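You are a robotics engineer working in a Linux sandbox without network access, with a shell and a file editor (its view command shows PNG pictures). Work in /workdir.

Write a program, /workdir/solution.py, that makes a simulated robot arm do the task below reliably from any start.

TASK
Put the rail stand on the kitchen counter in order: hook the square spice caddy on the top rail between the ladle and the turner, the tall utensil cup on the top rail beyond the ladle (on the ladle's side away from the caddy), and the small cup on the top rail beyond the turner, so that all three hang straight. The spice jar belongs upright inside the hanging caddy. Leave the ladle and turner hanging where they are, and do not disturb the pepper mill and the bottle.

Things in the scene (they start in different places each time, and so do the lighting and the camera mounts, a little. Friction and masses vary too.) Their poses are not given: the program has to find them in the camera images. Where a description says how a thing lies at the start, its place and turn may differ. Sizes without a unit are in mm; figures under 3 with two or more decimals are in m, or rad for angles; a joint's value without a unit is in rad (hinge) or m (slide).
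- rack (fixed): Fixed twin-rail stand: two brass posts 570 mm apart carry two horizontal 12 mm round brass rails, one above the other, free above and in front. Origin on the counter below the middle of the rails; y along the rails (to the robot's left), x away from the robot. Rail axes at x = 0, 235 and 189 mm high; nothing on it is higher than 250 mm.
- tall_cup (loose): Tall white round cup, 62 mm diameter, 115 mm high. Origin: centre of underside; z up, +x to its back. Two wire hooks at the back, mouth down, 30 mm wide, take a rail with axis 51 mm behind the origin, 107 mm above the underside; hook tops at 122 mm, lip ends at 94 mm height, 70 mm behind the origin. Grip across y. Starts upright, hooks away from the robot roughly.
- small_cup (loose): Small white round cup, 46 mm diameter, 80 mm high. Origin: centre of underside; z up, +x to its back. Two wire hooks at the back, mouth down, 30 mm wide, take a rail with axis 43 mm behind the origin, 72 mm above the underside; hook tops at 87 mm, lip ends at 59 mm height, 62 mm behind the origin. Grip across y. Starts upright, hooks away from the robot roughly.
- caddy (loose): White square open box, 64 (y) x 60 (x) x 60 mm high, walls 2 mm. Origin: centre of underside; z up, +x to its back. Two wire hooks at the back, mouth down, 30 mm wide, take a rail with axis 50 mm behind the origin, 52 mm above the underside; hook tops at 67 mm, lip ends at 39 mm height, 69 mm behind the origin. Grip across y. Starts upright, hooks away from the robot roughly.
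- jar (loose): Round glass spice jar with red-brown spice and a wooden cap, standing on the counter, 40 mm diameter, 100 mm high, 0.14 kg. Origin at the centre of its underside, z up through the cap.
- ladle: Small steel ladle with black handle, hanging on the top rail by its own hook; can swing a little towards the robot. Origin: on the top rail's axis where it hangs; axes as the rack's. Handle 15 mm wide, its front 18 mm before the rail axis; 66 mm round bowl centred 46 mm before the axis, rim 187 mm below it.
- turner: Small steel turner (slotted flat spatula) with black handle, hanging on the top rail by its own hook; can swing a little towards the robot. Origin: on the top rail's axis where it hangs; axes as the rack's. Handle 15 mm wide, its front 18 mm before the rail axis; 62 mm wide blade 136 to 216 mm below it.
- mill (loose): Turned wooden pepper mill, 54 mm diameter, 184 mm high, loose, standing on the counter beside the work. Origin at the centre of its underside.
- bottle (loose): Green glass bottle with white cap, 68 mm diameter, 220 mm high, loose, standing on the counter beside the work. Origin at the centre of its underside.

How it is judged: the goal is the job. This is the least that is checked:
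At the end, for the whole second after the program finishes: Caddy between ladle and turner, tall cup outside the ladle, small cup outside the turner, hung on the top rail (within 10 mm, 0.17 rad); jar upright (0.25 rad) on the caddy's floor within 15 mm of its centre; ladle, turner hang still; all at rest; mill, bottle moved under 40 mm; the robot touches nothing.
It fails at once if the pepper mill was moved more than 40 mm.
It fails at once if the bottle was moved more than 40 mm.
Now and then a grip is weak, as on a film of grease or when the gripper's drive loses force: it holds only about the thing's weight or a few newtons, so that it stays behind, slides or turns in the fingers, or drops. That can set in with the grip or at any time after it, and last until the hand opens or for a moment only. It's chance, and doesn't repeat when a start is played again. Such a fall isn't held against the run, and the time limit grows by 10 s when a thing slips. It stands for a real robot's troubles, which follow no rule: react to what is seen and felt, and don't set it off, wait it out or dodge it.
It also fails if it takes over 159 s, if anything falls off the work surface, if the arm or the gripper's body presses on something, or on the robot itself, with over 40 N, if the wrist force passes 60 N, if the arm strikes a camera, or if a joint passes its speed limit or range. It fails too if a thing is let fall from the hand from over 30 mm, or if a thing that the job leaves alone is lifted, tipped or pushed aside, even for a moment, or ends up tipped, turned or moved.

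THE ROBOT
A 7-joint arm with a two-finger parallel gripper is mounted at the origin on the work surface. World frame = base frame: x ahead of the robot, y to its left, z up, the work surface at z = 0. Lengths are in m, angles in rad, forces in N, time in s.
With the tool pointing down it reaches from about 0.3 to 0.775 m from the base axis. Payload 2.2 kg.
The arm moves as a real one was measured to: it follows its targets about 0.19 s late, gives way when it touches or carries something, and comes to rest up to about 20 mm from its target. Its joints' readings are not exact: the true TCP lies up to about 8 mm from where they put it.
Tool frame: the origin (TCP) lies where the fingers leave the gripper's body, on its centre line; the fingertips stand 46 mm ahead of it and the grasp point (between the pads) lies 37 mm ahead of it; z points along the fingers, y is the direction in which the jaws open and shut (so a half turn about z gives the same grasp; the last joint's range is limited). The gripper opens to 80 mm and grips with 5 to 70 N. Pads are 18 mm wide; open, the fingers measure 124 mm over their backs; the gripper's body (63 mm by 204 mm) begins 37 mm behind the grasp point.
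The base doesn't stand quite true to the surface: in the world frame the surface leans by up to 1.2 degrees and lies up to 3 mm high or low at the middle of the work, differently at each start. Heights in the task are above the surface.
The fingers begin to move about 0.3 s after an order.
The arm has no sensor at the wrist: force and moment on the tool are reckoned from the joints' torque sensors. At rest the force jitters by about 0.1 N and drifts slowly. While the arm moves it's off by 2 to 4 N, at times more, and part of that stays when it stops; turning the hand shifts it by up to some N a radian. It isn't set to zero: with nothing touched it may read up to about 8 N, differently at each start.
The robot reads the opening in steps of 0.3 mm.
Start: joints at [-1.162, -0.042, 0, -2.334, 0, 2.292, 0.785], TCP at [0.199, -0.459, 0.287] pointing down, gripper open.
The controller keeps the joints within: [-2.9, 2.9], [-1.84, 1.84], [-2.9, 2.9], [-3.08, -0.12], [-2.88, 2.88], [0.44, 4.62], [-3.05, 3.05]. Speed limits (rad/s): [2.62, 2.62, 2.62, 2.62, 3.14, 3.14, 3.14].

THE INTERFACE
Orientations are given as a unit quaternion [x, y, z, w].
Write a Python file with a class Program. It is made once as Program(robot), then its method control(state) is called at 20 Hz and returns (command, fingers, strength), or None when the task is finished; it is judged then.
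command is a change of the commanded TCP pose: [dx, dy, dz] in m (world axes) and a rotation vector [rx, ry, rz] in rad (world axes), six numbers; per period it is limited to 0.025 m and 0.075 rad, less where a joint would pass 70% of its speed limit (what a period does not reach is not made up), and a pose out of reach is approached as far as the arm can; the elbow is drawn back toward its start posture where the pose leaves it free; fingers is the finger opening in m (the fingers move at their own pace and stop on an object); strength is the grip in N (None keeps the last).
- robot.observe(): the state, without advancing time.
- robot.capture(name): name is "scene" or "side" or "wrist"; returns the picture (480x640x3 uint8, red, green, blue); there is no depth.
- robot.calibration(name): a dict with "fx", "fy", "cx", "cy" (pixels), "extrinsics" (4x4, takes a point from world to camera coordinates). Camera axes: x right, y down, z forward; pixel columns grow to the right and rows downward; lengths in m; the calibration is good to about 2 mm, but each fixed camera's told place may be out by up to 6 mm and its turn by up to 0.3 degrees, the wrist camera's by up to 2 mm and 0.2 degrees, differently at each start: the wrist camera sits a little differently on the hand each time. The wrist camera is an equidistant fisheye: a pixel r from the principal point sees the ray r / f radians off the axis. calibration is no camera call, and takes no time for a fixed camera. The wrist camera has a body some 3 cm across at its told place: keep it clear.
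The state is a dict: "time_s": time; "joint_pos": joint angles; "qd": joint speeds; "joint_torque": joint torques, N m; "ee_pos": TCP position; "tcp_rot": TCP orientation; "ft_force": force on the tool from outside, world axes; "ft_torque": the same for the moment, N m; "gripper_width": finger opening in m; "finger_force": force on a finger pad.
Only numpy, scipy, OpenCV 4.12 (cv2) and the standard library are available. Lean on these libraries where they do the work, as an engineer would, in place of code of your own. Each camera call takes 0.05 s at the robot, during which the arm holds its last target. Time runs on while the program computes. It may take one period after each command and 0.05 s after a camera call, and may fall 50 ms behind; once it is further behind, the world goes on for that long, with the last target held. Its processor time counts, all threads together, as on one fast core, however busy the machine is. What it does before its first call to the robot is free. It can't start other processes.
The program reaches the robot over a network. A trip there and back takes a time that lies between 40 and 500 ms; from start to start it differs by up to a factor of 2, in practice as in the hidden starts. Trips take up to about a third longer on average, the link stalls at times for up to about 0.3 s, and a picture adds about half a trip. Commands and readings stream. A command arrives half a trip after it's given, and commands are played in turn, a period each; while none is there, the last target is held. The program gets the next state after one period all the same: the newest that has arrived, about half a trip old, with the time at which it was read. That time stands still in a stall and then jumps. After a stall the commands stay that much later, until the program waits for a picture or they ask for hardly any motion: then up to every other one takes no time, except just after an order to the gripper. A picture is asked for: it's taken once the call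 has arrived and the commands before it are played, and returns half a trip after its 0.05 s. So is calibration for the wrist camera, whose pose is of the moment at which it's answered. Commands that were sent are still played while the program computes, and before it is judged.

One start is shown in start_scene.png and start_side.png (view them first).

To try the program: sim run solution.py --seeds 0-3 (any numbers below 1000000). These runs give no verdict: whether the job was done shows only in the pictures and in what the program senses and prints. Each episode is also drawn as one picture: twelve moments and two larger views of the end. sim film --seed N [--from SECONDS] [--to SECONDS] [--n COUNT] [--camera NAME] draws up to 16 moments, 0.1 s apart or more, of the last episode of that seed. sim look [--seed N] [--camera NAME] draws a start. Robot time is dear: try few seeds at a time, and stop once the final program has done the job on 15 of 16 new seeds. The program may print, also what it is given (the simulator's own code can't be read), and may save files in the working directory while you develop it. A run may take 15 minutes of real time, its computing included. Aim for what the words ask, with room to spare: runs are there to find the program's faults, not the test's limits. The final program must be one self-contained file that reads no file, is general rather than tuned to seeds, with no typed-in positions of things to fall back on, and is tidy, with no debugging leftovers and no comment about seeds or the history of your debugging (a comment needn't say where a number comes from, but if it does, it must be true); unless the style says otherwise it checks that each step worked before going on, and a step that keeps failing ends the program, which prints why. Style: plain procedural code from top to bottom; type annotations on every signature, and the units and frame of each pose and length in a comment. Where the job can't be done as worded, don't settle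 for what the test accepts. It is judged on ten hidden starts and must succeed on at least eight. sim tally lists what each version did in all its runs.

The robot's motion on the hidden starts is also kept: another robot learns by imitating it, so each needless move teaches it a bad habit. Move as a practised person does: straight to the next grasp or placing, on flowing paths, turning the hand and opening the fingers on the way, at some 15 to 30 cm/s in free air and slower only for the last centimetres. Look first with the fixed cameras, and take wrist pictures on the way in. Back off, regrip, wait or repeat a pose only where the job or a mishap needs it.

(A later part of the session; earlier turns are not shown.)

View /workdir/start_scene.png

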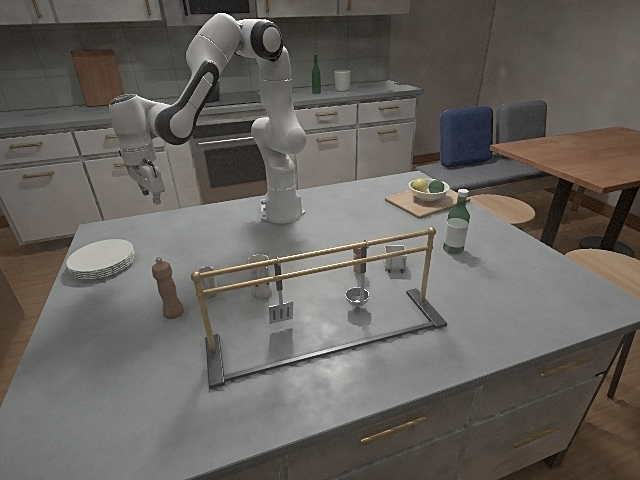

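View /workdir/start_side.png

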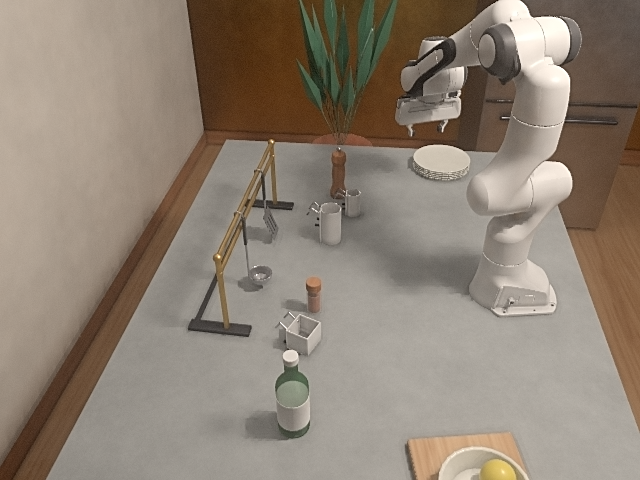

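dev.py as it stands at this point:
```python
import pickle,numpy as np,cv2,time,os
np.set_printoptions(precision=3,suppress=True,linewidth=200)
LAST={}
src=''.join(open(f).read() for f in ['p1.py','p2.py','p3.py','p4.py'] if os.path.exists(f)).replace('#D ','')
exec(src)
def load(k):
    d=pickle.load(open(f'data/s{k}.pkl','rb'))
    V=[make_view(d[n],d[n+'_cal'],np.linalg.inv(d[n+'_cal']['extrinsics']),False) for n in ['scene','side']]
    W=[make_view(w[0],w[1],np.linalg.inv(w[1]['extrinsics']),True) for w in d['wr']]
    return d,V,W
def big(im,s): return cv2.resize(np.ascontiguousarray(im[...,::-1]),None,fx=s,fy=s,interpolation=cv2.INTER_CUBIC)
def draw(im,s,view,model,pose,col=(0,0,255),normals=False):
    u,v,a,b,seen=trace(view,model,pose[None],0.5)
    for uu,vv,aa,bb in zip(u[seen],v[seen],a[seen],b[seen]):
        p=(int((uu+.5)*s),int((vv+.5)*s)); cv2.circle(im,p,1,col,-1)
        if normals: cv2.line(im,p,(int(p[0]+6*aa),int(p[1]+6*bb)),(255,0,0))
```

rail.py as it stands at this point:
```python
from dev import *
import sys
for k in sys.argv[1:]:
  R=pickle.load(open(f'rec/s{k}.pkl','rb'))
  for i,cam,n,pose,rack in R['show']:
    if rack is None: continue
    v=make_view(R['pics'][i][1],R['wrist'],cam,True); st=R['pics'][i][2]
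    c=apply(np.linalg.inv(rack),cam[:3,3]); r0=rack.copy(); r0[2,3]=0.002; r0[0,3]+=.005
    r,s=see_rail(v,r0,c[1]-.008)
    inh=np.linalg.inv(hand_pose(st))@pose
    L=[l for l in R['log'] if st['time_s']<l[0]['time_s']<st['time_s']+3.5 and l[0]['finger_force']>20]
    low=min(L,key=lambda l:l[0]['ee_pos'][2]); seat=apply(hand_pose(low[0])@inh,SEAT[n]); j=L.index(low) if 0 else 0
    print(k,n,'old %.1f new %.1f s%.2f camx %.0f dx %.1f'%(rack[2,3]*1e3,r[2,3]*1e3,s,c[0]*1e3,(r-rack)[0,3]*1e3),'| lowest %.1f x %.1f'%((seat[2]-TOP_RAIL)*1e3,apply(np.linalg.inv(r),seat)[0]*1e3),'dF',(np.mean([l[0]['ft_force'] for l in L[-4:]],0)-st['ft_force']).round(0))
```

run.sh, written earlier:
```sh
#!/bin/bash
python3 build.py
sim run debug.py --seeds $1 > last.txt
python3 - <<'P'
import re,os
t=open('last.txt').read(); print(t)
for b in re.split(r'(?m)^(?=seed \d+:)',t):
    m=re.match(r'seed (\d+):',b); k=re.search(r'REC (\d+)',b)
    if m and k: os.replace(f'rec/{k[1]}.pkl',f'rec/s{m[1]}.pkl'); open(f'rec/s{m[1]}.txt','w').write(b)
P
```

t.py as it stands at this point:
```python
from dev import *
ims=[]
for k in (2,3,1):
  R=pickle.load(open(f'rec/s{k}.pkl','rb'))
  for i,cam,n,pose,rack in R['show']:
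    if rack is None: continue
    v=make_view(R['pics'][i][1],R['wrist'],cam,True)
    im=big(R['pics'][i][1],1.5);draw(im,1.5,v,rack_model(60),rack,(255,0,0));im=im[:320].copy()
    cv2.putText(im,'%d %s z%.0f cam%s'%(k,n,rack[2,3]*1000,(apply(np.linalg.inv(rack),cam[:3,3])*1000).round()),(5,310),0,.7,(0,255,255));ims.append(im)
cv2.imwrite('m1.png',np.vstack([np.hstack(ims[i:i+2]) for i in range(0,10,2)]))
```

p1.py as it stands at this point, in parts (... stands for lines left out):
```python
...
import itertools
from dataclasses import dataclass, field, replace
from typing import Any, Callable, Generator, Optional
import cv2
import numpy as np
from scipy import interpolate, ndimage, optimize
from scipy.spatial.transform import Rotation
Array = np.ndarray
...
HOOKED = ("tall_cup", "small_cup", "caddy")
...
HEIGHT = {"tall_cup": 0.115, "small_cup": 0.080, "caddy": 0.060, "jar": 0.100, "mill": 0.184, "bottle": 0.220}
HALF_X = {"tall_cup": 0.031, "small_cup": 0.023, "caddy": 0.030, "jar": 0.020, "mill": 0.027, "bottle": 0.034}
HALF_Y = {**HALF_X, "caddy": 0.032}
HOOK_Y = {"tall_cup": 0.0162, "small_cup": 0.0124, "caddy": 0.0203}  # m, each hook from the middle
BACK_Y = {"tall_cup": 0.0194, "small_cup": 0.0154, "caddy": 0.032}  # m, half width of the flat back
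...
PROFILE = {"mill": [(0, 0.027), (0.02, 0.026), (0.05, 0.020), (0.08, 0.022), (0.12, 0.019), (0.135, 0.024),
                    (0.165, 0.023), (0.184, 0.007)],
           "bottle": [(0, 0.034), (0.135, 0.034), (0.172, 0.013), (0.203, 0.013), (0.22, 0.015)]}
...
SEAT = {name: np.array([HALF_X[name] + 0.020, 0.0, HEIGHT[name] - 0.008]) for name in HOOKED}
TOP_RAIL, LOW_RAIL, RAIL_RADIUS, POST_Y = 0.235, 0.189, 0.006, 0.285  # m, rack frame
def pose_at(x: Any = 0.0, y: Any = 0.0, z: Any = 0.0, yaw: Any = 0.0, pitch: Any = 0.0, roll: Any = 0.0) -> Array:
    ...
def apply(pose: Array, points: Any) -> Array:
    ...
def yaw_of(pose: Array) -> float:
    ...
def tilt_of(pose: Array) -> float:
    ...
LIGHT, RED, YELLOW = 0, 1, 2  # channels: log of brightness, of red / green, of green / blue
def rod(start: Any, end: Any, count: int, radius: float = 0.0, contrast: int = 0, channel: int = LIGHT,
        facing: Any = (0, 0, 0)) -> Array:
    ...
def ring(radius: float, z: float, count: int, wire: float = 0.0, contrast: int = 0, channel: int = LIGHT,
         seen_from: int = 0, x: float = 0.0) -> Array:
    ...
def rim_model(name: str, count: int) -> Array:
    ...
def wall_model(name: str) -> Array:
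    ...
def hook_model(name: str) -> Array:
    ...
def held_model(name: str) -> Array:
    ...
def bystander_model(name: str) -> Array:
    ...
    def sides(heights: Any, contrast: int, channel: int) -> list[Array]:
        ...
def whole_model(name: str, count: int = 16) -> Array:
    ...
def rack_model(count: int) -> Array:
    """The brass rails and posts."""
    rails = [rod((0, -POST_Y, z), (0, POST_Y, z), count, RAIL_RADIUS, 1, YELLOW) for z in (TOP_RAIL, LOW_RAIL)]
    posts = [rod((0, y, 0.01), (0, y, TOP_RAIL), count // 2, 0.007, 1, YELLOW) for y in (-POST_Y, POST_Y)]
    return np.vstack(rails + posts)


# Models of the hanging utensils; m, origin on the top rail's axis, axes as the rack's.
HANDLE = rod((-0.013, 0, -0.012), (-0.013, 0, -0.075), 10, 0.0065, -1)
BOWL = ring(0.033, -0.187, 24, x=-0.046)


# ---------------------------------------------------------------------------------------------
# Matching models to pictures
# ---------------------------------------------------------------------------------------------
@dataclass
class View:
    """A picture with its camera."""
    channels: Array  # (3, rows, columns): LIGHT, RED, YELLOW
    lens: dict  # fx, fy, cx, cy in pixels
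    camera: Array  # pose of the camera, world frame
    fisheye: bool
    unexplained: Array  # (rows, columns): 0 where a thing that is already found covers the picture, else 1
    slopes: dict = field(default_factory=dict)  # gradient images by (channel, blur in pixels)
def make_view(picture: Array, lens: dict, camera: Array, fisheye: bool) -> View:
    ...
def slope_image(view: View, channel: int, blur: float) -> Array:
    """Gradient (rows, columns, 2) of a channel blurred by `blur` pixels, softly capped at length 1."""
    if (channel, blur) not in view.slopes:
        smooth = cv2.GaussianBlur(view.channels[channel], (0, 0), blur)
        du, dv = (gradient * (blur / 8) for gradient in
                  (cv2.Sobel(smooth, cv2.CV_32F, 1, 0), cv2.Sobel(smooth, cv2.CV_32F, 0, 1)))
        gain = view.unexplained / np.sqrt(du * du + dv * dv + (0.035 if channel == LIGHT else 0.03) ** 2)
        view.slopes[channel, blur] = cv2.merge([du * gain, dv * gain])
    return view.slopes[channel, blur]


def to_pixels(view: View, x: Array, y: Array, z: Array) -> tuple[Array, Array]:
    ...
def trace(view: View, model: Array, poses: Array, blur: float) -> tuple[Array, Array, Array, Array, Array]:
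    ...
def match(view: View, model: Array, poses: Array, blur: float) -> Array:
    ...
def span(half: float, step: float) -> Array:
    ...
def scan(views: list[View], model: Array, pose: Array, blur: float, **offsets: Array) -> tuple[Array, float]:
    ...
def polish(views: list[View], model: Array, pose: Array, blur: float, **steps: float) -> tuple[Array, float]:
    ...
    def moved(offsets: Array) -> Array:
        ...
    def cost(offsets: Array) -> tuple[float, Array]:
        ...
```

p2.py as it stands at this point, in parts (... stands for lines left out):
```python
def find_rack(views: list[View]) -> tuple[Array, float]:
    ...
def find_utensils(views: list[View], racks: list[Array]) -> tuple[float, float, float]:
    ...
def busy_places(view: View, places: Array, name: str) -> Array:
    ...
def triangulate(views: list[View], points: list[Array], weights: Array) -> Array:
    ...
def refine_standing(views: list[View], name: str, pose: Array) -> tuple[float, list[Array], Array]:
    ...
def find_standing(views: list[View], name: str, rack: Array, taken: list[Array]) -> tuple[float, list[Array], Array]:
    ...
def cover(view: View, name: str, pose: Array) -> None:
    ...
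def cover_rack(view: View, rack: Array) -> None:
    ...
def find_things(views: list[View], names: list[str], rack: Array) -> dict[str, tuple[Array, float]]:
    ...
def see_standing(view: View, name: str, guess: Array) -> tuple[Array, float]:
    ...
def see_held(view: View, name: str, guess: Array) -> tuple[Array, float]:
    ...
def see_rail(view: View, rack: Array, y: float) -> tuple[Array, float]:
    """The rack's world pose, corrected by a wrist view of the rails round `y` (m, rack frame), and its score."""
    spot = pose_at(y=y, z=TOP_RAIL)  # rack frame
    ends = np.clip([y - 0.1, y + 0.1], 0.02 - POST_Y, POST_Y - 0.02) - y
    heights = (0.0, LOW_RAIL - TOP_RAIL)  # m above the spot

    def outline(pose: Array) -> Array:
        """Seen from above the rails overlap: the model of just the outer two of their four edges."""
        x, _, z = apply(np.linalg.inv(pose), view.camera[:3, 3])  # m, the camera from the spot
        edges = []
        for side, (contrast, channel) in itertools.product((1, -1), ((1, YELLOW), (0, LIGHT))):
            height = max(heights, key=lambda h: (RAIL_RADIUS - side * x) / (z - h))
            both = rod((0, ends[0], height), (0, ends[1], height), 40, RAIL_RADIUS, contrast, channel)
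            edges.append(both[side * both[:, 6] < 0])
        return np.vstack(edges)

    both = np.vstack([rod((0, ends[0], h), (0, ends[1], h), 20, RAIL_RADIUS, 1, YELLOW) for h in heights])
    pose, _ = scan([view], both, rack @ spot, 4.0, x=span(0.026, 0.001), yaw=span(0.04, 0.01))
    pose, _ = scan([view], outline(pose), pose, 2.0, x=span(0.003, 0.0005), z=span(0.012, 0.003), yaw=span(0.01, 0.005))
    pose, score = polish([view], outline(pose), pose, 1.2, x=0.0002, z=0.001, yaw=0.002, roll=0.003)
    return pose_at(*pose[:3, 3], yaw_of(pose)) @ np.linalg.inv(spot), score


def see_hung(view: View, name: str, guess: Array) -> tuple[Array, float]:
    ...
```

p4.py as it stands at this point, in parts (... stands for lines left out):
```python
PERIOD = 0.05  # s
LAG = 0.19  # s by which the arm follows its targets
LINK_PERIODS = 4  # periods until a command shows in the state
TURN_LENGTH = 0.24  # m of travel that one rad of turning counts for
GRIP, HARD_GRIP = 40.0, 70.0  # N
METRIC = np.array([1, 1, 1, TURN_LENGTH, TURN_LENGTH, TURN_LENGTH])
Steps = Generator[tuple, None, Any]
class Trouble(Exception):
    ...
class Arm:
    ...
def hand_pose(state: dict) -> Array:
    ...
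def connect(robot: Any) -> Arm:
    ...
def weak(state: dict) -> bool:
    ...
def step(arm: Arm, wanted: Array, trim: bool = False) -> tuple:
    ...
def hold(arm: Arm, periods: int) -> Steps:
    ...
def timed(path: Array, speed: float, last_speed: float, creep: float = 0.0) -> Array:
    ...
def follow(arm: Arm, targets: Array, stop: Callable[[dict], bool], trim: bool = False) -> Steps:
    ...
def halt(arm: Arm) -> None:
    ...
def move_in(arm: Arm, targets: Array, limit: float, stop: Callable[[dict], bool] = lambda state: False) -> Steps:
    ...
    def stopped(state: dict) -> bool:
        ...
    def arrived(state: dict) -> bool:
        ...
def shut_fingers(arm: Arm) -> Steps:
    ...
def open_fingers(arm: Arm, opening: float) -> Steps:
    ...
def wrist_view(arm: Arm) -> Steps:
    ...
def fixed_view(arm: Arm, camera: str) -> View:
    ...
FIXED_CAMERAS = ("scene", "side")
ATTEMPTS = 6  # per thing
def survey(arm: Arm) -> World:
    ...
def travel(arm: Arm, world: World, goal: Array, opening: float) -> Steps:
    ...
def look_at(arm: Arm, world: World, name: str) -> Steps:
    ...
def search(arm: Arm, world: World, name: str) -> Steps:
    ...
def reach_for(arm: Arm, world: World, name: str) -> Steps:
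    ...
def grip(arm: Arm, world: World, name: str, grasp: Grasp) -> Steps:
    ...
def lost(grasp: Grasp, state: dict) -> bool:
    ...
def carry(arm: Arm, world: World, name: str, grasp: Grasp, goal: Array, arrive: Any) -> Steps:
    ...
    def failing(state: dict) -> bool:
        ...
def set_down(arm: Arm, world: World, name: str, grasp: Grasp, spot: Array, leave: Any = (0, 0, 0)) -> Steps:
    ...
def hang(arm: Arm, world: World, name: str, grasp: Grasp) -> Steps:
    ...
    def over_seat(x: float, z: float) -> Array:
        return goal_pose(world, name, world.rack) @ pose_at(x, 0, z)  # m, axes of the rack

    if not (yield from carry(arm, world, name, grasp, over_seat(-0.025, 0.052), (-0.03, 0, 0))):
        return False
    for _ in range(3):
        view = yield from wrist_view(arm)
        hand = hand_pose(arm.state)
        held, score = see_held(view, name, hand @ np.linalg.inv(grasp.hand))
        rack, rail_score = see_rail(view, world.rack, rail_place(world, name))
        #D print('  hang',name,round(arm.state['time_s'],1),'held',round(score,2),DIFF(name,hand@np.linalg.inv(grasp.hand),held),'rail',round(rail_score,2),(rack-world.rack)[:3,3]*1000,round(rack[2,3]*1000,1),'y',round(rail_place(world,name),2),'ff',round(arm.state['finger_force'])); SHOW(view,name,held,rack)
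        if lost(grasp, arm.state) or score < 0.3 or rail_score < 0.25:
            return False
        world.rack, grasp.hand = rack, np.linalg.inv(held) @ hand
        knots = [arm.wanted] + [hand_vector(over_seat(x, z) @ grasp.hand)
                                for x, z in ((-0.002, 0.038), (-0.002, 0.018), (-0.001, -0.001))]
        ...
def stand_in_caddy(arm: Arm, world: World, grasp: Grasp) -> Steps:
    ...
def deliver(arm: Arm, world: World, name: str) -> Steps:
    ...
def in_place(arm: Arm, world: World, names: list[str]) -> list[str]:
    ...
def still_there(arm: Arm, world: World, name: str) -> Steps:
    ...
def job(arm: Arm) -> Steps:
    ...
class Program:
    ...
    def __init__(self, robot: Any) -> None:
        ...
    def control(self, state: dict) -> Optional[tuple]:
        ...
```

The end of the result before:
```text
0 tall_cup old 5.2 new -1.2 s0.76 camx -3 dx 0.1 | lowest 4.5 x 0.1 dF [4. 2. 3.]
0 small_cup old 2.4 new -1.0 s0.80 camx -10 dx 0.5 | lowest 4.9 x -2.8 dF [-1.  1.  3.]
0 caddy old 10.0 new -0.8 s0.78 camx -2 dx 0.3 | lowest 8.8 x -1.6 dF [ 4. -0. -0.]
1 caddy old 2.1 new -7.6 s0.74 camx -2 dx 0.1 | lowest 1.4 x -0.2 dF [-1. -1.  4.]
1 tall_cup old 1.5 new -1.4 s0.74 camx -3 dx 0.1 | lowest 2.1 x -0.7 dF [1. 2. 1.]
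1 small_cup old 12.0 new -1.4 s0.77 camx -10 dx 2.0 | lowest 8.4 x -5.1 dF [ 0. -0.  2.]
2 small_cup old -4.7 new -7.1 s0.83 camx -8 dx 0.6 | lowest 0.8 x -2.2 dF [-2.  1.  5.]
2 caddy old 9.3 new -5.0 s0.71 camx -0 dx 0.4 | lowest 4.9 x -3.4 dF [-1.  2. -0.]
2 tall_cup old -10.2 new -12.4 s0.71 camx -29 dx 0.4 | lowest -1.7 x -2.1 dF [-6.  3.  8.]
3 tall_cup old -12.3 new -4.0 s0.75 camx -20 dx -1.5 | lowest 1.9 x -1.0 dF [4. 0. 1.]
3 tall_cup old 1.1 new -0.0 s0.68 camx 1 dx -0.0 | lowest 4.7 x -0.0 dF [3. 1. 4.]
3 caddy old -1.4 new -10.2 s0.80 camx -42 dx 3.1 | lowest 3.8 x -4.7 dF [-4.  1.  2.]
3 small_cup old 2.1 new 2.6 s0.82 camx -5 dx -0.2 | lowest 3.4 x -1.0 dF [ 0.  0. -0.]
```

```bash
cd /workdir; cat > t.py <<'E'
from dev import *
np.set_printoptions(precision=0)
rows=[]
for k in (0,1,2,3):
  R=pickle.load(open(f'rec/s{k}.pkl','rb'))
  for i,cam,n,pose,rack in R['show']:
    if rack is None: continue
    v=make_view(R['pics'][i][1],R['wrist'],cam,True)
    c=apply(np.linalg.inv(rack),cam[:3,3])
    if abs(c[0])>.006: continue
    r0=rack.copy(); r0[2,3]=0.002; r,s=see_rail(v,r0,c[1]-.008); c=apply(np.linalg.inv(r),cam[:3,3])
    x,y=np.meshgrid(np.arange(-90,91)/1e4,c[1]+np.arange(-60,60)/1e3,indexing='ij')
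    P=apply(r,np.stack([x,y,x*0+TOP_RAIL],-1)); u,w=to_pixels(v,*np.moveaxis(apply(np.linalg.inv(cam),P),-1,0))
    im=cv2.remap(R['pics'][i][1][...,::-1].copy(),u.astype('f4'),w.astype('f4'),cv2.INTER_LINEAR); im=cv2.resize(im,(600,543))
    for ch,col in ((0,(255,255,255)),(2,(0,255,255))):
        p=np.median(cv2.remap(v.channels[ch],u.astype('f4'),w.astype('f4'),cv2.INTER_LINEAR),1); p=p-p[0]
        cv2.polylines(im,[np.stack([300+p*300,np.arange(181)*3+1],1).astype('i4')],False,col,2)
    for yy in (91,451): cv2.line(im,(0,yy),(600,yy),(255,0,0))
    cv2.putText(im,'%d %s z%.0f'%(k,n,r[2,3]*1e3),(5,20),0,.7,(0,0,255));rows.append(im)
cv2.imwrite('m1.png',np.vstack([np.hstack(rows[:3]),np.hstack(rows[3:6])]))
E
python3 t.py
```

View /workdir/m1.png

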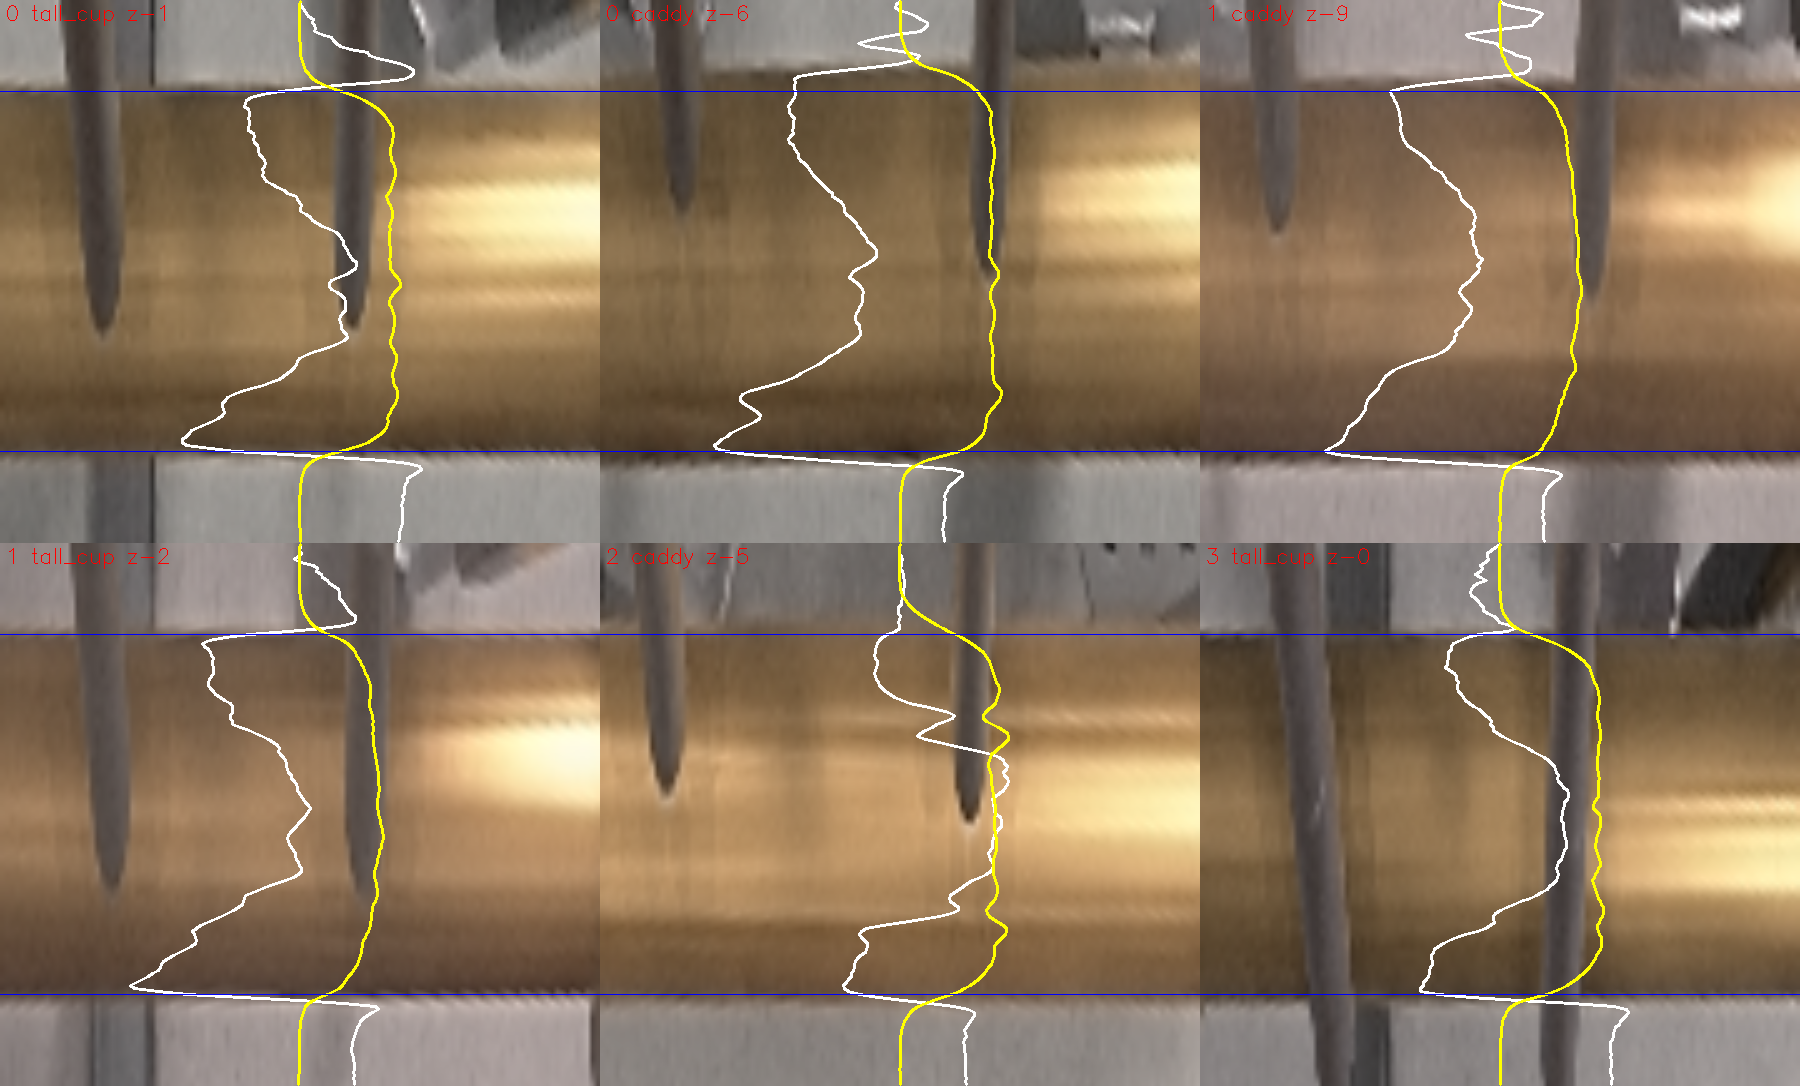

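```bash
cd /workdir; python3 - <<'E'
s=open('p1.py').read()
def rep(a,b):
    global s
    assert a in s,a
    s=s.replace(a,b)
rep('''    slopes: dict''','''    knee: float = 0.033  # contrast above which all edges count much the same
    slopes: dict''')
rep("(0.035 if channel == LIGHT else 0.03) ** 2","view.knee ** 2")
open('p1.py','w').write(s)
s=open('p2.py').read()
rep('''    return pose_at(*pose[:3, 3], yaw_of(pose)) @ np.linalg.inv(spot), score''','''    # The height rests on the outline's width, so end on the very steepest part of each edge.
    pose, _ = polish([replace(view, knee=0.2, slopes={})], outline(pose), pose, 1.2, x=0.0002, z=0.002, yaw=0.002, roll=0.005)
    return pose_at(*pose[:3, 3], yaw_of(pose)) @ np.linalg.inv(spot), score''')
open('p2.py','w').write(s)
E
python3 rail.py 0 1 2 3
```

```text
0 tall_cup old 5.2 new -1.1 s0.75 camx -3 dx 0.1 | lowest 4.5 x 0.1 dF [4. 2. 3.]
0 small_cup old 2.4 new -0.9 s0.79 camx -10 dx 0.5 | lowest 4.9 x -2.9 dF [-1.  1.  3.]
0 caddy old 10.0 new 3.6 s0.78 camx -2 dx 0.2 | lowest 8.8 x -1.5 dF [ 4. -0. -0.]
1 caddy old 2.1 new -2.9 s0.72 camx -2 dx 0.1 | lowest 1.4 x -0.2 dF [-1. -1.  4.]
1 tall_cup old 1.5 new -1.4 s0.72 camx -3 dx 0.1 | lowest 2.1 x -0.7 dF [1. 2. 1.]
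1 small_cup old 12.0 new -1.4 s0.75 camx -10 dx 2.0 | lowest 8.4 x -5.0 dF [ 0. -0.  2.]
2 small_cup old -4.7 new -4.2 s0.82 camx -8 dx 0.5 | lowest 0.8 x -1.9 dF [-2.  1.  5.]
2 caddy old 9.3 new -4.4 s0.70 camx -0 dx 0.4 | lowest 4.9 x -3.4 dF [-1.  2. -0.]
2 tall_cup old -10.2 new -10.7 s0.70 camx -29 dx 0.1 | lowest -1.7 x -1.9 dF [-6.  3.  8.]
3 tall_cup old -12.3 new -5.0 s0.75 camx -20 dx -1.6 | lowest 1.9 x -1.1 dF [4. 0. 1.]
3 tall_cup old 1.1 new 1.1 s0.67 camx 1 dx -0.1 | lowest 4.7 x -0.1 dF [3. 1. 4.]
3 caddy old -1.4 new -6.2 s0.79 camx -42 dx 2.3 | lowest 3.8 x -3.9 dF [-4.  1.  2.]
3 small_cup old 2.1 new 2.7 s0.81 camx -5 dx -0.3 | lowest 3.4 x -1.0 dF [ 0.  0. -0.]
```

```bash
cd /workdir; python3 - <<'E'
s=open('p2.py').read()
def rep(a,b):
    global s
    assert a in s,a
    s=s.replace(a,b)
rep('''    return pose_at(*pose[:3, 3], yaw_of(pose)) @ np.linalg.inv(spot), score''','''    # The direction to the rail is sure, its distance less so: temper that with the height known before.
    ray = pose[:3, 3] - view.camera[:3, 3]  # m, world axes
    place = pose[:3, 3] + 0.35 * (rack[2, 3] + TOP_RAIL - pose[2, 3]) * ray / ray[2]
    return pose_at(*place, yaw_of(pose)) @ np.linalg.inv(spot), score''')
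open('p2.py','w').write(s)
s=open('p4.py').read()
rep("((-0.002, 0.038), (-0.002, 0.018), (-0.001, -0.001))","((-0.001, 0.04), (-0.001, 0.02), (0.0, 0.002))")
open('p4.py','w').write(s)
E
cat > plot.py <<'E'
from dev import *
import sys
ims=[]
for k in sys.argv[1:]:
    R=pickle.load(open(f'rec/s{k}.pkl','rb')); L=R['log']
    t=np.array([l[0]['time_s'] for l in L]);p=np.array([l[0]['ee_pos'] for l in L]);_,i=np.unique(t,return_index=True);t=t[i];p=p[i]
    w=np.array([L[j][0]['gripper_width'] for j in i]); v=np.linalg.norm(p[2:]-p[:-2],axis=1)/(t[2:]-t[:-2])
    im=np.full((450,1900,3),255,'u1');S=1400/max(t[-1],50)
    for y in (.1,.2,.3,.4): cv2.line(im,(0,int(440-y*1000)),(1400,int(440-y*1000)),(220,220,220))
    for x in range(0,int(t[-1]),5): cv2.putText(im,str(x),(int(x*S),448),0,.4,(0,0,0))
    for tt,y,c in ((t[1:-1],v,(0,0,255)),(t,p[:,2],(255,0,0)),(t,w,(0,150,0))): cv2.polylines(im,[np.stack([tt*S,440-y*1000],1).astype('i4')],False,c,1,cv2.LINE_AA)
    cv2.polylines(im,[np.stack([1650-p[:,1]*500,450-(p[:,0]-.15)*700],1).astype('i4')],False,(0,0,0),1,cv2.LINE_AA)
    ims.append(im)
cv2.imwrite('m1.png',np.vstack(ims))
E
./run.sh 4 | grep -v "   in \|gripped"; ./run.sh 6 | grep -v "   in \|gripped"; ./run.sh 14-18 | grep -v "gripped"; python3 plot.py 4 6 14 17
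```

View /workdir/m1.png

```text
seed 4: ran (43.96 s, 2.52 s of it while the program computed)
  peaks (forces smoothed over 0.04 s; joint_speed as a share of its limit): {'wrist_N': 9.43, 'joint_speed': 0.39}
  printed:
      look small_cup 5.1 0.94 [  4.24 -11.41  -0.04] [ 438. -279.    3.] 0.06 0.07
      hang small_cup 10.3 held 0.59 [ 1.9 -0.1  2.1 39.2 13.9] rail 0.79 [ 8.47 -0.59 -3.11] 0.1 y 0.19 ff 40
      look tall_cup 14.4 0.88 [ 7.29  5.2  -0.76] [571. 386.   1.] 0.48 0.52
      check ['small_cup'] [0.32]
          grasp [-0.01 -0.    0.14  0.39 -0.25  0.  ] 0.062 True 0.026
      hang tall_cup 20.6 held 0.55 [  0.1   1.3   3.5   4.6 -17. ] rail 0.7 [-9.11  0.55  0.36] 0.4 y -0.19 ff 40
      look caddy 24.2 0.92 [1.96 2.54 2.93] [ 521. -199.    4.] 0.41 0.42
      check ['tall_cup'] [0.36]
          grasp [-0.01  0.    0.08  6.28 -0.25  0.  ] 0.064 True 0.025
          held scores [0.52, 0.4]
      hang caddy 28.8 held 0.52 [ -0.5   0.8   1.3 -12.3  -9.9] rail 0.6 [ 6.39 -0.32 -4.81] -4.4 y -0.0 ff 40
      look jar 32.5 0.6 [-0.22  0.   -2.33] [458. -22.  -1.] 0.0 0.0
      check ['caddy'] [0.29]
    the grip on the jar is not to be trusted: setting it down
          set down 34.68 [ 0.46 -0.02 -0.  ] [  2.  50. -20.] 18.043503127992153
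      jar 39.0 held 0.38 [-1.1  0.1  0.  -0.   0. ] caddy 0.45 [-2.57 -4.89  8.23] ff 40
      check ['tall_cup', 'small_cup', 'caddy', 'jar'] [0.43 0.37 0.27 0.46]
    all three hang on the rail, and the jar stands in the caddy
    REC 1723836
seed 4 drawn, picture: /workdir/pics/film_35_4.png
1 run

seed 6: ran (51.08 s, 3.76 s of it while the program computed)
  peaks (forces smoothed over 0.04 s; joint_speed as a share of its limit): {'wrist_N': 4.52, 'joint_speed': 0.46}
  printed:
      look small_cup 7.0 0.75 [ 5.61 -5.44  7.4 ] [ 559. -378.    5.] 0.12 0.09
          grasp [-0.02  0.02  0.1   0.79  0.    0.  ] 0.003 False 0.019
          set down 8.82 [ 0.44 -0.35  0.01] [329.  19.   4.] 37.329852993771055
          travel [118.  -6.   2.]
      look small_cup 14.1 0.94 [-6.48  0.95 -2.08] [ 432. -347.    3.] 0.09 0.09
      hang small_cup 18.8 held 0.49 [-0.2 -1.6 -2.2 -7.8 -0.9] rail 0.76 [-8.03  0.43 -5.56] 1.7 y -0.19 ff 40
      look caddy 22.6 0.95 [ 1.69 -0.51 -5.05] [ 509. -204.    6.] -0.17 -0.14
      check ['small_cup'] [0.47]
      hang caddy 27.0 held 0.71 [-0.6 -0.5 -0.3  2.3 12.5] rail 0.86 [ 5.04 -0.01 -1.  ] 0.7 y -0.0 ff 40
      look tall_cup 31.9 0.94 [ 1.09  6.41 -3.15] [403. 350.   7.] -0.36 -0.42
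      check ['caddy'] [0.42]
      hang tall_cup 36.8 held 0.69 [-0.9  1.2  1.9  0.8  9.7] rail 0.8 [ 5.34 -0.08  1.3 ] 2.0 y 0.19 ff 40
      look jar 40.7 0.75 [ -2.92   5.14 -10.26] [416.  85.  -2.] 0.0 0.0
      check ['tall_cup'] [0.39]
      jar 46.0 held 0.4 [ 0.1 -2.2  1.1 -0.   0. ] caddy 0.46 [-3.03 -5.45 -7.67] ff 40
      check ['tall_cup', 'small_cup', 'caddy', 'jar'] [0.43 0.41 0.31 0.39]
    all three hang on the rail, and the jar stands in the caddy
    REC 1799506
seed 6 drawn, picture: /workdir/pics/film_36_6.png
1 run

seed 14: ran (44.33 s, 2.62 s of it while the program computed)
  peaks (forces smoothed over 0.04 s; joint_speed as a share of its limit): {'wrist_N': 5.19, 'joint_speed': 0.39}
  printed:
      look caddy 5.4 0.89 [ 0.92 -8.78 -1.73] [ 418. -101.    1.] -0.02 -0.0
          in 6.56 miss [-3.89 -0.89  4.23] dF [-0.27  1.49  0.72]
      hang caddy 9.4 held 0.66 [ -2.   -0.6  -1.7  21.5 -29. ] rail 0.79 [-1.88 -0.07 -2.01] 1.1 y -0.0 ff 40
          in 10.49 miss [-2.84  0.25  5.1 ] dF [2.9  0.27 0.8 ]
      look small_cup 13.7 0.88 [-0.39  2.16 -4.89] [437. 130.  -4.] 0.18 0.24
      check ['caddy'] [0.34]
          in 15.12 miss [-4.13 -2.65  5.55] dF [ 1.16 -0.15 -0.03]
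      hang small_cup 19.4 held 0.43 [ 1.1 -1.9 -0.6 30.1 27.8] rail 0.62 [-4.73 -0.6   2.91] 4.0 y -0.19 ff 40
          in 20.52 miss [-3.49  1.83  3.79] dF [ 0.11  0.39 -1.89]
      look tall_cup 23.4 0.89 [-4.47 -1.89 -0.67] [ 464. -257.    1.] 0.12 0.21
      check ['small_cup'] [0.34]
          in 24.89 miss [-1.89  1.76  3.16] dF [-0.9  -0.02  1.26]
      hang tall_cup 28.4 held 0.61 [  3.   -0.3   4.9 -16.3   9.1] rail 0.78 [11.92  1.19 -6.08] -2.1 y 0.19 ff 40
          in 29.77 miss [-0.38 -1.25  5.63] dF [ 0.44 -0.22  4.82]
      look jar 33.2 0.62 [-1.63 15.53 -6.36] [572. 363.  -3.] 0.0 0.0
      check ['tall_cup'] [0.27]
          grasp [ 0.    0.    0.12 -0.79  0.    0.  ] 0.04 True 0.02
          in 34.74 miss [-3.03 -3.96  1.63] dF [ 1.94 -1.99  0.96]
      jar 39.5 held 0.48 [ 0.3  0.6  4.  -0.   0. ] caddy 0.54 [-0.58 -2.66  2.76] ff 40
          in 40.76 miss [1.04 1.09 5.54] dF [ 0.22 -0.09 -1.35]
      check ['tall_cup', 'small_cup', 'caddy', 'jar'] [0.26 0.35 0.31 0.46]
    all three hang on the rail, and the jar stands in the caddy
    REC 1771420
seed 15: ran (56.68 s, 5.33 s of it while the program computed)
  peaks (forces smoothed over 0.04 s; joint_speed as a share of its limit): {'wrist_N': 11.6, 'joint_speed': 0.36}
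  printed:
      look small_cup 6.4 0.83 [ 9.4  -6.1   3.22] [453. -69.  -4.] 0.36 0.38
          in 7.7 miss [-4.31 -1.6   2.26] dF [-2.01 -0.84  0.72]
      hang small_cup 11.2 held 0.55 [ -0.9   0.1  -1.3  40.1 -20.3] rail 0.7 [-3.32  0.23  0.7 ] -2.2 y -0.19 ff 40
          in 12.28 miss [-3.06 -0.61  3.29] dF [ 2.66  1.82 -1.22]
          hooks 0.12
      look caddy 15.7 0.37 [ -9.64   3.76 -40.66] [509. 312. -40.] 0.25 1.86
      check ['small_cup'] [0.4]
    looking for the caddy
      search caddy 0.3523093775595554 [ 0.51  0.31 -0.  ]
          hooks -0.02
      look caddy 21.3 -0.07 [  6.88  -4.17 -18.43] [516. 311. -20.] 0.29 -1.28
    looking for the caddy
      search caddy 0.33658447582058926 [ 0.51  0.31 -0.  ]
          hooks 0.39
      look caddy 26.9 0.65 [11.69 -0.44  9.56] [521. 314.   8.] 0.22 0.29
          grasp [-0.   -0.03  0.07  0.    0.    0.  ] 0.003 True 0.021
          in 28.06 miss [-3.72 -0.82  3.2 ] dF [-2.35 -0.03  0.4 ]
      hang caddy 31.3 held 0.6 [ -1.8   1.5  -0.5  -4.1 -24.6] rail 0.85 [ 4.2  -0.54 -2.35] -4.5 y 0.0 ff 40
          in 32.59 miss [-0.35 -0.54  7.64] dF [-5.14 -0.32  7.42]
      look jar 35.4 0.71 [ 0.54  4.33 -0.6 ] [464. 177.  -2.] 0.0 0.0
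      check ['caddy'] [0.38]
          grasp [0.   0.   0.12 0.39 0.   0.  ] 0.04 True 0.028
          in 37.1 miss [ 0.1  -0.95  5.29] dF [ 1.22  0.01 -0.06]
      jar 40.9 held 0.47 [-1.   1.2  3.9  0.   0. ] caddy 0.41 [ -4.51  -4.91 -10.95] ff 40
          in 42.17 miss [ 1.11 -0.79 16.77] dF [-4.24 -0.07 17.84]
      look tall_cup 45.8 0.58 [-6.06 -1.15  5.76] [ 522. -311.   -1.] 0.24 0.3
      check ['jar'] [0.45]
          in 47.12 miss [-0.81  1.18  3.71] dF [ 1.65 -0.63  0.81]
      hang tall_cup 51.9 held 0.62 [-1.   0.5 -4.1 -3.1  7.4] rail 0.75 [ 4.96 -0.38  2.51] -2.0 y 0.19 ff 40
          in 53.04 miss [-2.01 -3.34  4.68] dF [-7.61 -2.58  8.62]
      check ['tall_cup', 'small_cup', 'caddy', 'jar'] [0.25 0.39 0.28 0.43]
    all three hang on the rail, and the jar stands in the caddy
    REC 1910924
seed 16: ran (47.73 s, 2.46 s of it while the program computed)
  peaks (forces smoothed over 0.04 s; joint_speed as a share of its limit): {'wrist_N': 9.43, 'joint_speed': 0.36}
  printed:
      look tall_cup 5.4 0.87 [-6.37 -4.76  1.07] [ 404. -199.    6.] 0.36 0.38
          in 6.49 miss [-3.41  0.55  3.15] dF [-0.5   1.36 -3.39]
      hang tall_cup 9.5 held 0.64 [ 1.8 -0.  -0.4 -1.3  4.6] rail 0.7 [ 2.   -0.24  2.68] 0.6 y -0.19 ff 40
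          in 10.64 miss [-1.96  1.17  4.48] dF [ 4.07 -1.02  3.63]
      look small_cup 13.4 0.81 [1.78 1.86 0.35] [ 492. -260.    6.] -0.06 -0.15
      check ['tall_cup'] [0.35]
          grasp [-0.01  0.    0.1   6.28 -0.25  0.  ] 0.046 True 0.021
          in 14.89 miss [-3.44  1.93  2.74] dF [-2.09  0.44 -0.83]
      hang small_cup 19.1 held 0.53 [-1.   0.6  0.6 15.5 -3.1] rail 0.73 [10.73 -0.05 -2.09] -1.5 y 0.19 ff 40
          in 20.38 miss [-2.46 -3.9   5.31] dF [ 0.48 -1.46  0.19]
      look caddy 23.2 0.86 [ 3.98 13.23  3.19] [379. 222.   4.] 0.43 0.49
      check ['small_cup'] [0.31]
          in 24.71 miss [-3.48 -3.31  4.12] dF [ 1.05 -0.1  -2.3 ]
    the grip on the caddy is not to be trusted: setting it down
          set down 25.84 [0.38 0.22 0.  ] [34. 37. -7.] 25.903379023075104
          in 27.0 miss [-0.85 -1.61  5.96] dF [1.74 1.08 2.42]
      look caddy 29.3 0.86 [7.47 2.01 0.13] [387. 224.   4.] 0.49 0.49
          in 30.62 miss [-4.43 -1.71 -2.58] dF [-1.53 -1.85 -0.61]
      hang caddy 33.9 held 0.69 [-0.3  0.   0.3 -8.7  0.4] rail 0.71 [-6.16 -0.02  1.51] 0.0 y -0.0 ff 40
          in 35.04 miss [0.04 0.13 4.19] dF [1.32 0.34 4.03]
      look jar 38.0 0.4 [8.32 9.01 7.21] [459.  87.  10.] 0.0 0.0
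      check ['caddy'] [0.4]
          grasp [0.   0.   0.12 0.39 0.   0.  ] 0.04 True 0.023
          in 39.32 miss [-2.71 -2.51  4.23] dF [ 0.18  3.93 -0.74]
      jar 42.7 held 0.54 [-6.8 -0.2 -9.  -0.   0. ] caddy 0.51 [ 0.66 -2.42  6.72] ff 40
          in 43.95 miss [ 2.01 -0.21  3.48] dF [ 0.11  1.81 -0.59]
      check ['tall_cup', 'small_cup', 'caddy', 'jar'] [0.36 0.26 0.23 0.44]
    all three hang on the rail, and the jar stands in the caddy
    REC 1744539
seed 17: ran (43.2 s, 3.18 s of it while the program computed)
  peaks (forces smoothed over 0.04 s; joint_speed as a share of its limit): {'wrist_N': 11.57, 'joint_speed': 0.47}
  printed:
      look small_cup 5.9 0.89 [ 3.11 -2.67  1.46] [496. -98.   0.] 0.78 0.8
          grasp [-0.02  0.01  0.1   5.89 -0.5   0.  ] 0.046 True 0.016
          in 7.1 miss [-4.81 -0.77  2.44] dF [ 0.97 -2.39  1.29]
          carry [343.  16.   2.]
      hang small_cup 10.5 held 0.64 [ -1.4  -0.2  -5.1  -7.9 -10.3] rail 0.64 [-2.86  0.08 -3.9 ] -5.5 y -0.2 ff 39
          in 11.62 miss [-3.47  1.55  4.85] dF [ 0.46  0.62 -2.83]
      look caddy 15.5 0.85 [4.58 7.85 3.88] [432. 297.   8.] -0.32 -0.32
      check ['small_cup'] [0.48]
          in 16.82 miss [-2.2  -4.31  3.95] dF [-0.58  1.24  0.65]
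      hang caddy 20.5 held 0.67 [ -2.6   1.1   0.5 -12.1 -10.4] rail 0.81 [ 2.58 -0.16  2.12] -3.3 y -0.01 ff 40
          in 21.71 miss [-0.63  1.78  4.75] dF [-2.66  1.24  8.08]
      look jar 24.6 0.75 [ 3.28  6.56 -0.11] [419.  98.   2.] 0.0 0.0
      check ['caddy'] [0.38]
          in 25.88 miss [-2.63 -2.05  3.88] dF [-2.11 -0.03 -2.59]
          held scores [0.5, 0.45]
      jar 29.6 held 0.5 [-2.6 -0.4 -1.2 -0.   0. ] caddy 0.55 [-1.92 -3.02  6.28] ff 40
          in 30.79 miss [1.04 0.71 3.85] dF [ 2.24 -0.62 -1.22]
      look tall_cup 33.5 0.74 [0.98 0.47 0.07] [ 420. -253.   -0.] 0.06 0.15
      check ['jar'] [0.33]
          grasp [-0.01  0.    0.13  6.28 -0.25  0.  ] 0.062 True 0.032
          in 34.83 miss [-2.77  3.61  4.28] dF [ 0.41  0.95 -0.04]
          held scores [0.58, 0.62]
      hang tall_cup 38.3 held 0.58 [ -2.2   0.3  -0.7 -25.8 -16.3] rail 0.69 [ 6.19 -0.03  1.06] -2.3 y 0.19 ff 40
          in 39.49 miss [-3.34 -2.89  5.33] dF [-7.55  1.08 12.81]
      check ['tall_cup', 'small_cup', 'caddy', 'jar'] [0.31 0.44 0.25 0.45]
    all three hang on the rail, and the jar stands in the caddy
    REC 1708560
seed 18: ran (44.92 s, 3.5 s of it while the program computed)
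  peaks (forces smoothed over 0.04 s; joint_speed as a share of its limit): {'wrist_N': 7.87, 'joint_speed': 0.36}
  printed:
      look caddy 6.1 0.91 [  3.75 -10.98  10.13] [483. -63.   4.] -0.46 -0.45
          grasp [-0.   -0.03  0.07  0.    0.    0.  ] 0.003 True 0.021
          in 7.12 miss [-4.56  0.15  5.47] dF [ 0.02  0.54 -0.29]
      hang caddy 10.0 held 0.66 [ -2.   -0.1  -0.1  19.7 -23.7] rail 0.75 [-4.31  0.11 -2.57] 3.9 y -0.0 ff 40
          in 11.07 miss [-1.35  0.88  4.58] dF [ 3.49 -1.01  0.51]
      look jar 14.3 0.59 [-3.27  8.69  1.22] [508.  56.   2.] 0.0 0.0
      check ['caddy'] [0.31]
          travel [34. 16.  7.]
          in 16.92 miss [-2.53 -1.09  4.7 ] dF [-0.26  0.3  -2.47]
      jar 20.3 held 0.41 [-0.9 -1.3 -4.3  0.   0. ] caddy 0.44 [ 0.47 -1.41  5.25] ff 40
          in 21.48 miss [ 0.93 -0.03  4.79] dF [-1.89  1.29 -0.05]
      look tall_cup 24.9 0.93 [-4.49 -2.51 -2.67] [ 314. -388.   -1.] -0.36 -0.32
      check ['jar'] [0.41]
          in 26.19 miss [-0.56  1.78  4.26] dF [-2.88 -0.75 -0.94]
      hang tall_cup 30.3 held 0.7 [  0.7   0.    1.2   5.4 -12.4] rail 0.75 [ 7.18 -0.41 -6.07] -2.2 y 0.19 ff 40
          in 31.53 miss [-2.23 -2.12  7.02] dF [-5.9  -2.18  8.18]
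      look small_cup 34.6 0.94 [ 1.94  2.79 -3.7 ] [425. 224.   1.] 0.78 0.81
      check ['tall_cup'] [0.26]
          in 35.96 miss [-2.62 -2.93  5.43] dF [ 1.09 -0.49 -0.73]
      hang small_cup 40.4 held 0.55 [ 2.1  0.3  4.  17.8 -3. ] rail 0.4 [-13.35   0.31   7.86] 5.7 y -0.19 ff 40
          in 41.4 miss [-2.64  2.48  5.09] dF [ 0.8  -0.89  3.31]
      check ['tall_cup', 'small_cup', 'caddy', 'jar'] [0.38 0.33 0.21 0.39]
    all three hang on the rail, and the jar stands in the caddy
    REC 1558870
seed 14 drawn, picture: /workdir/pics/film_41_14.png
seed 15 drawn, picture: /workdir/pics/film_41_15.png
seed 16 drawn, picture: /workdir/pics/film_41_16.png
seed 17 drawn, picture: /workdir/pics/film_41_17.png
seed 18 drawn, picture: /workdir/pics/film_41_18.png
5 run
```

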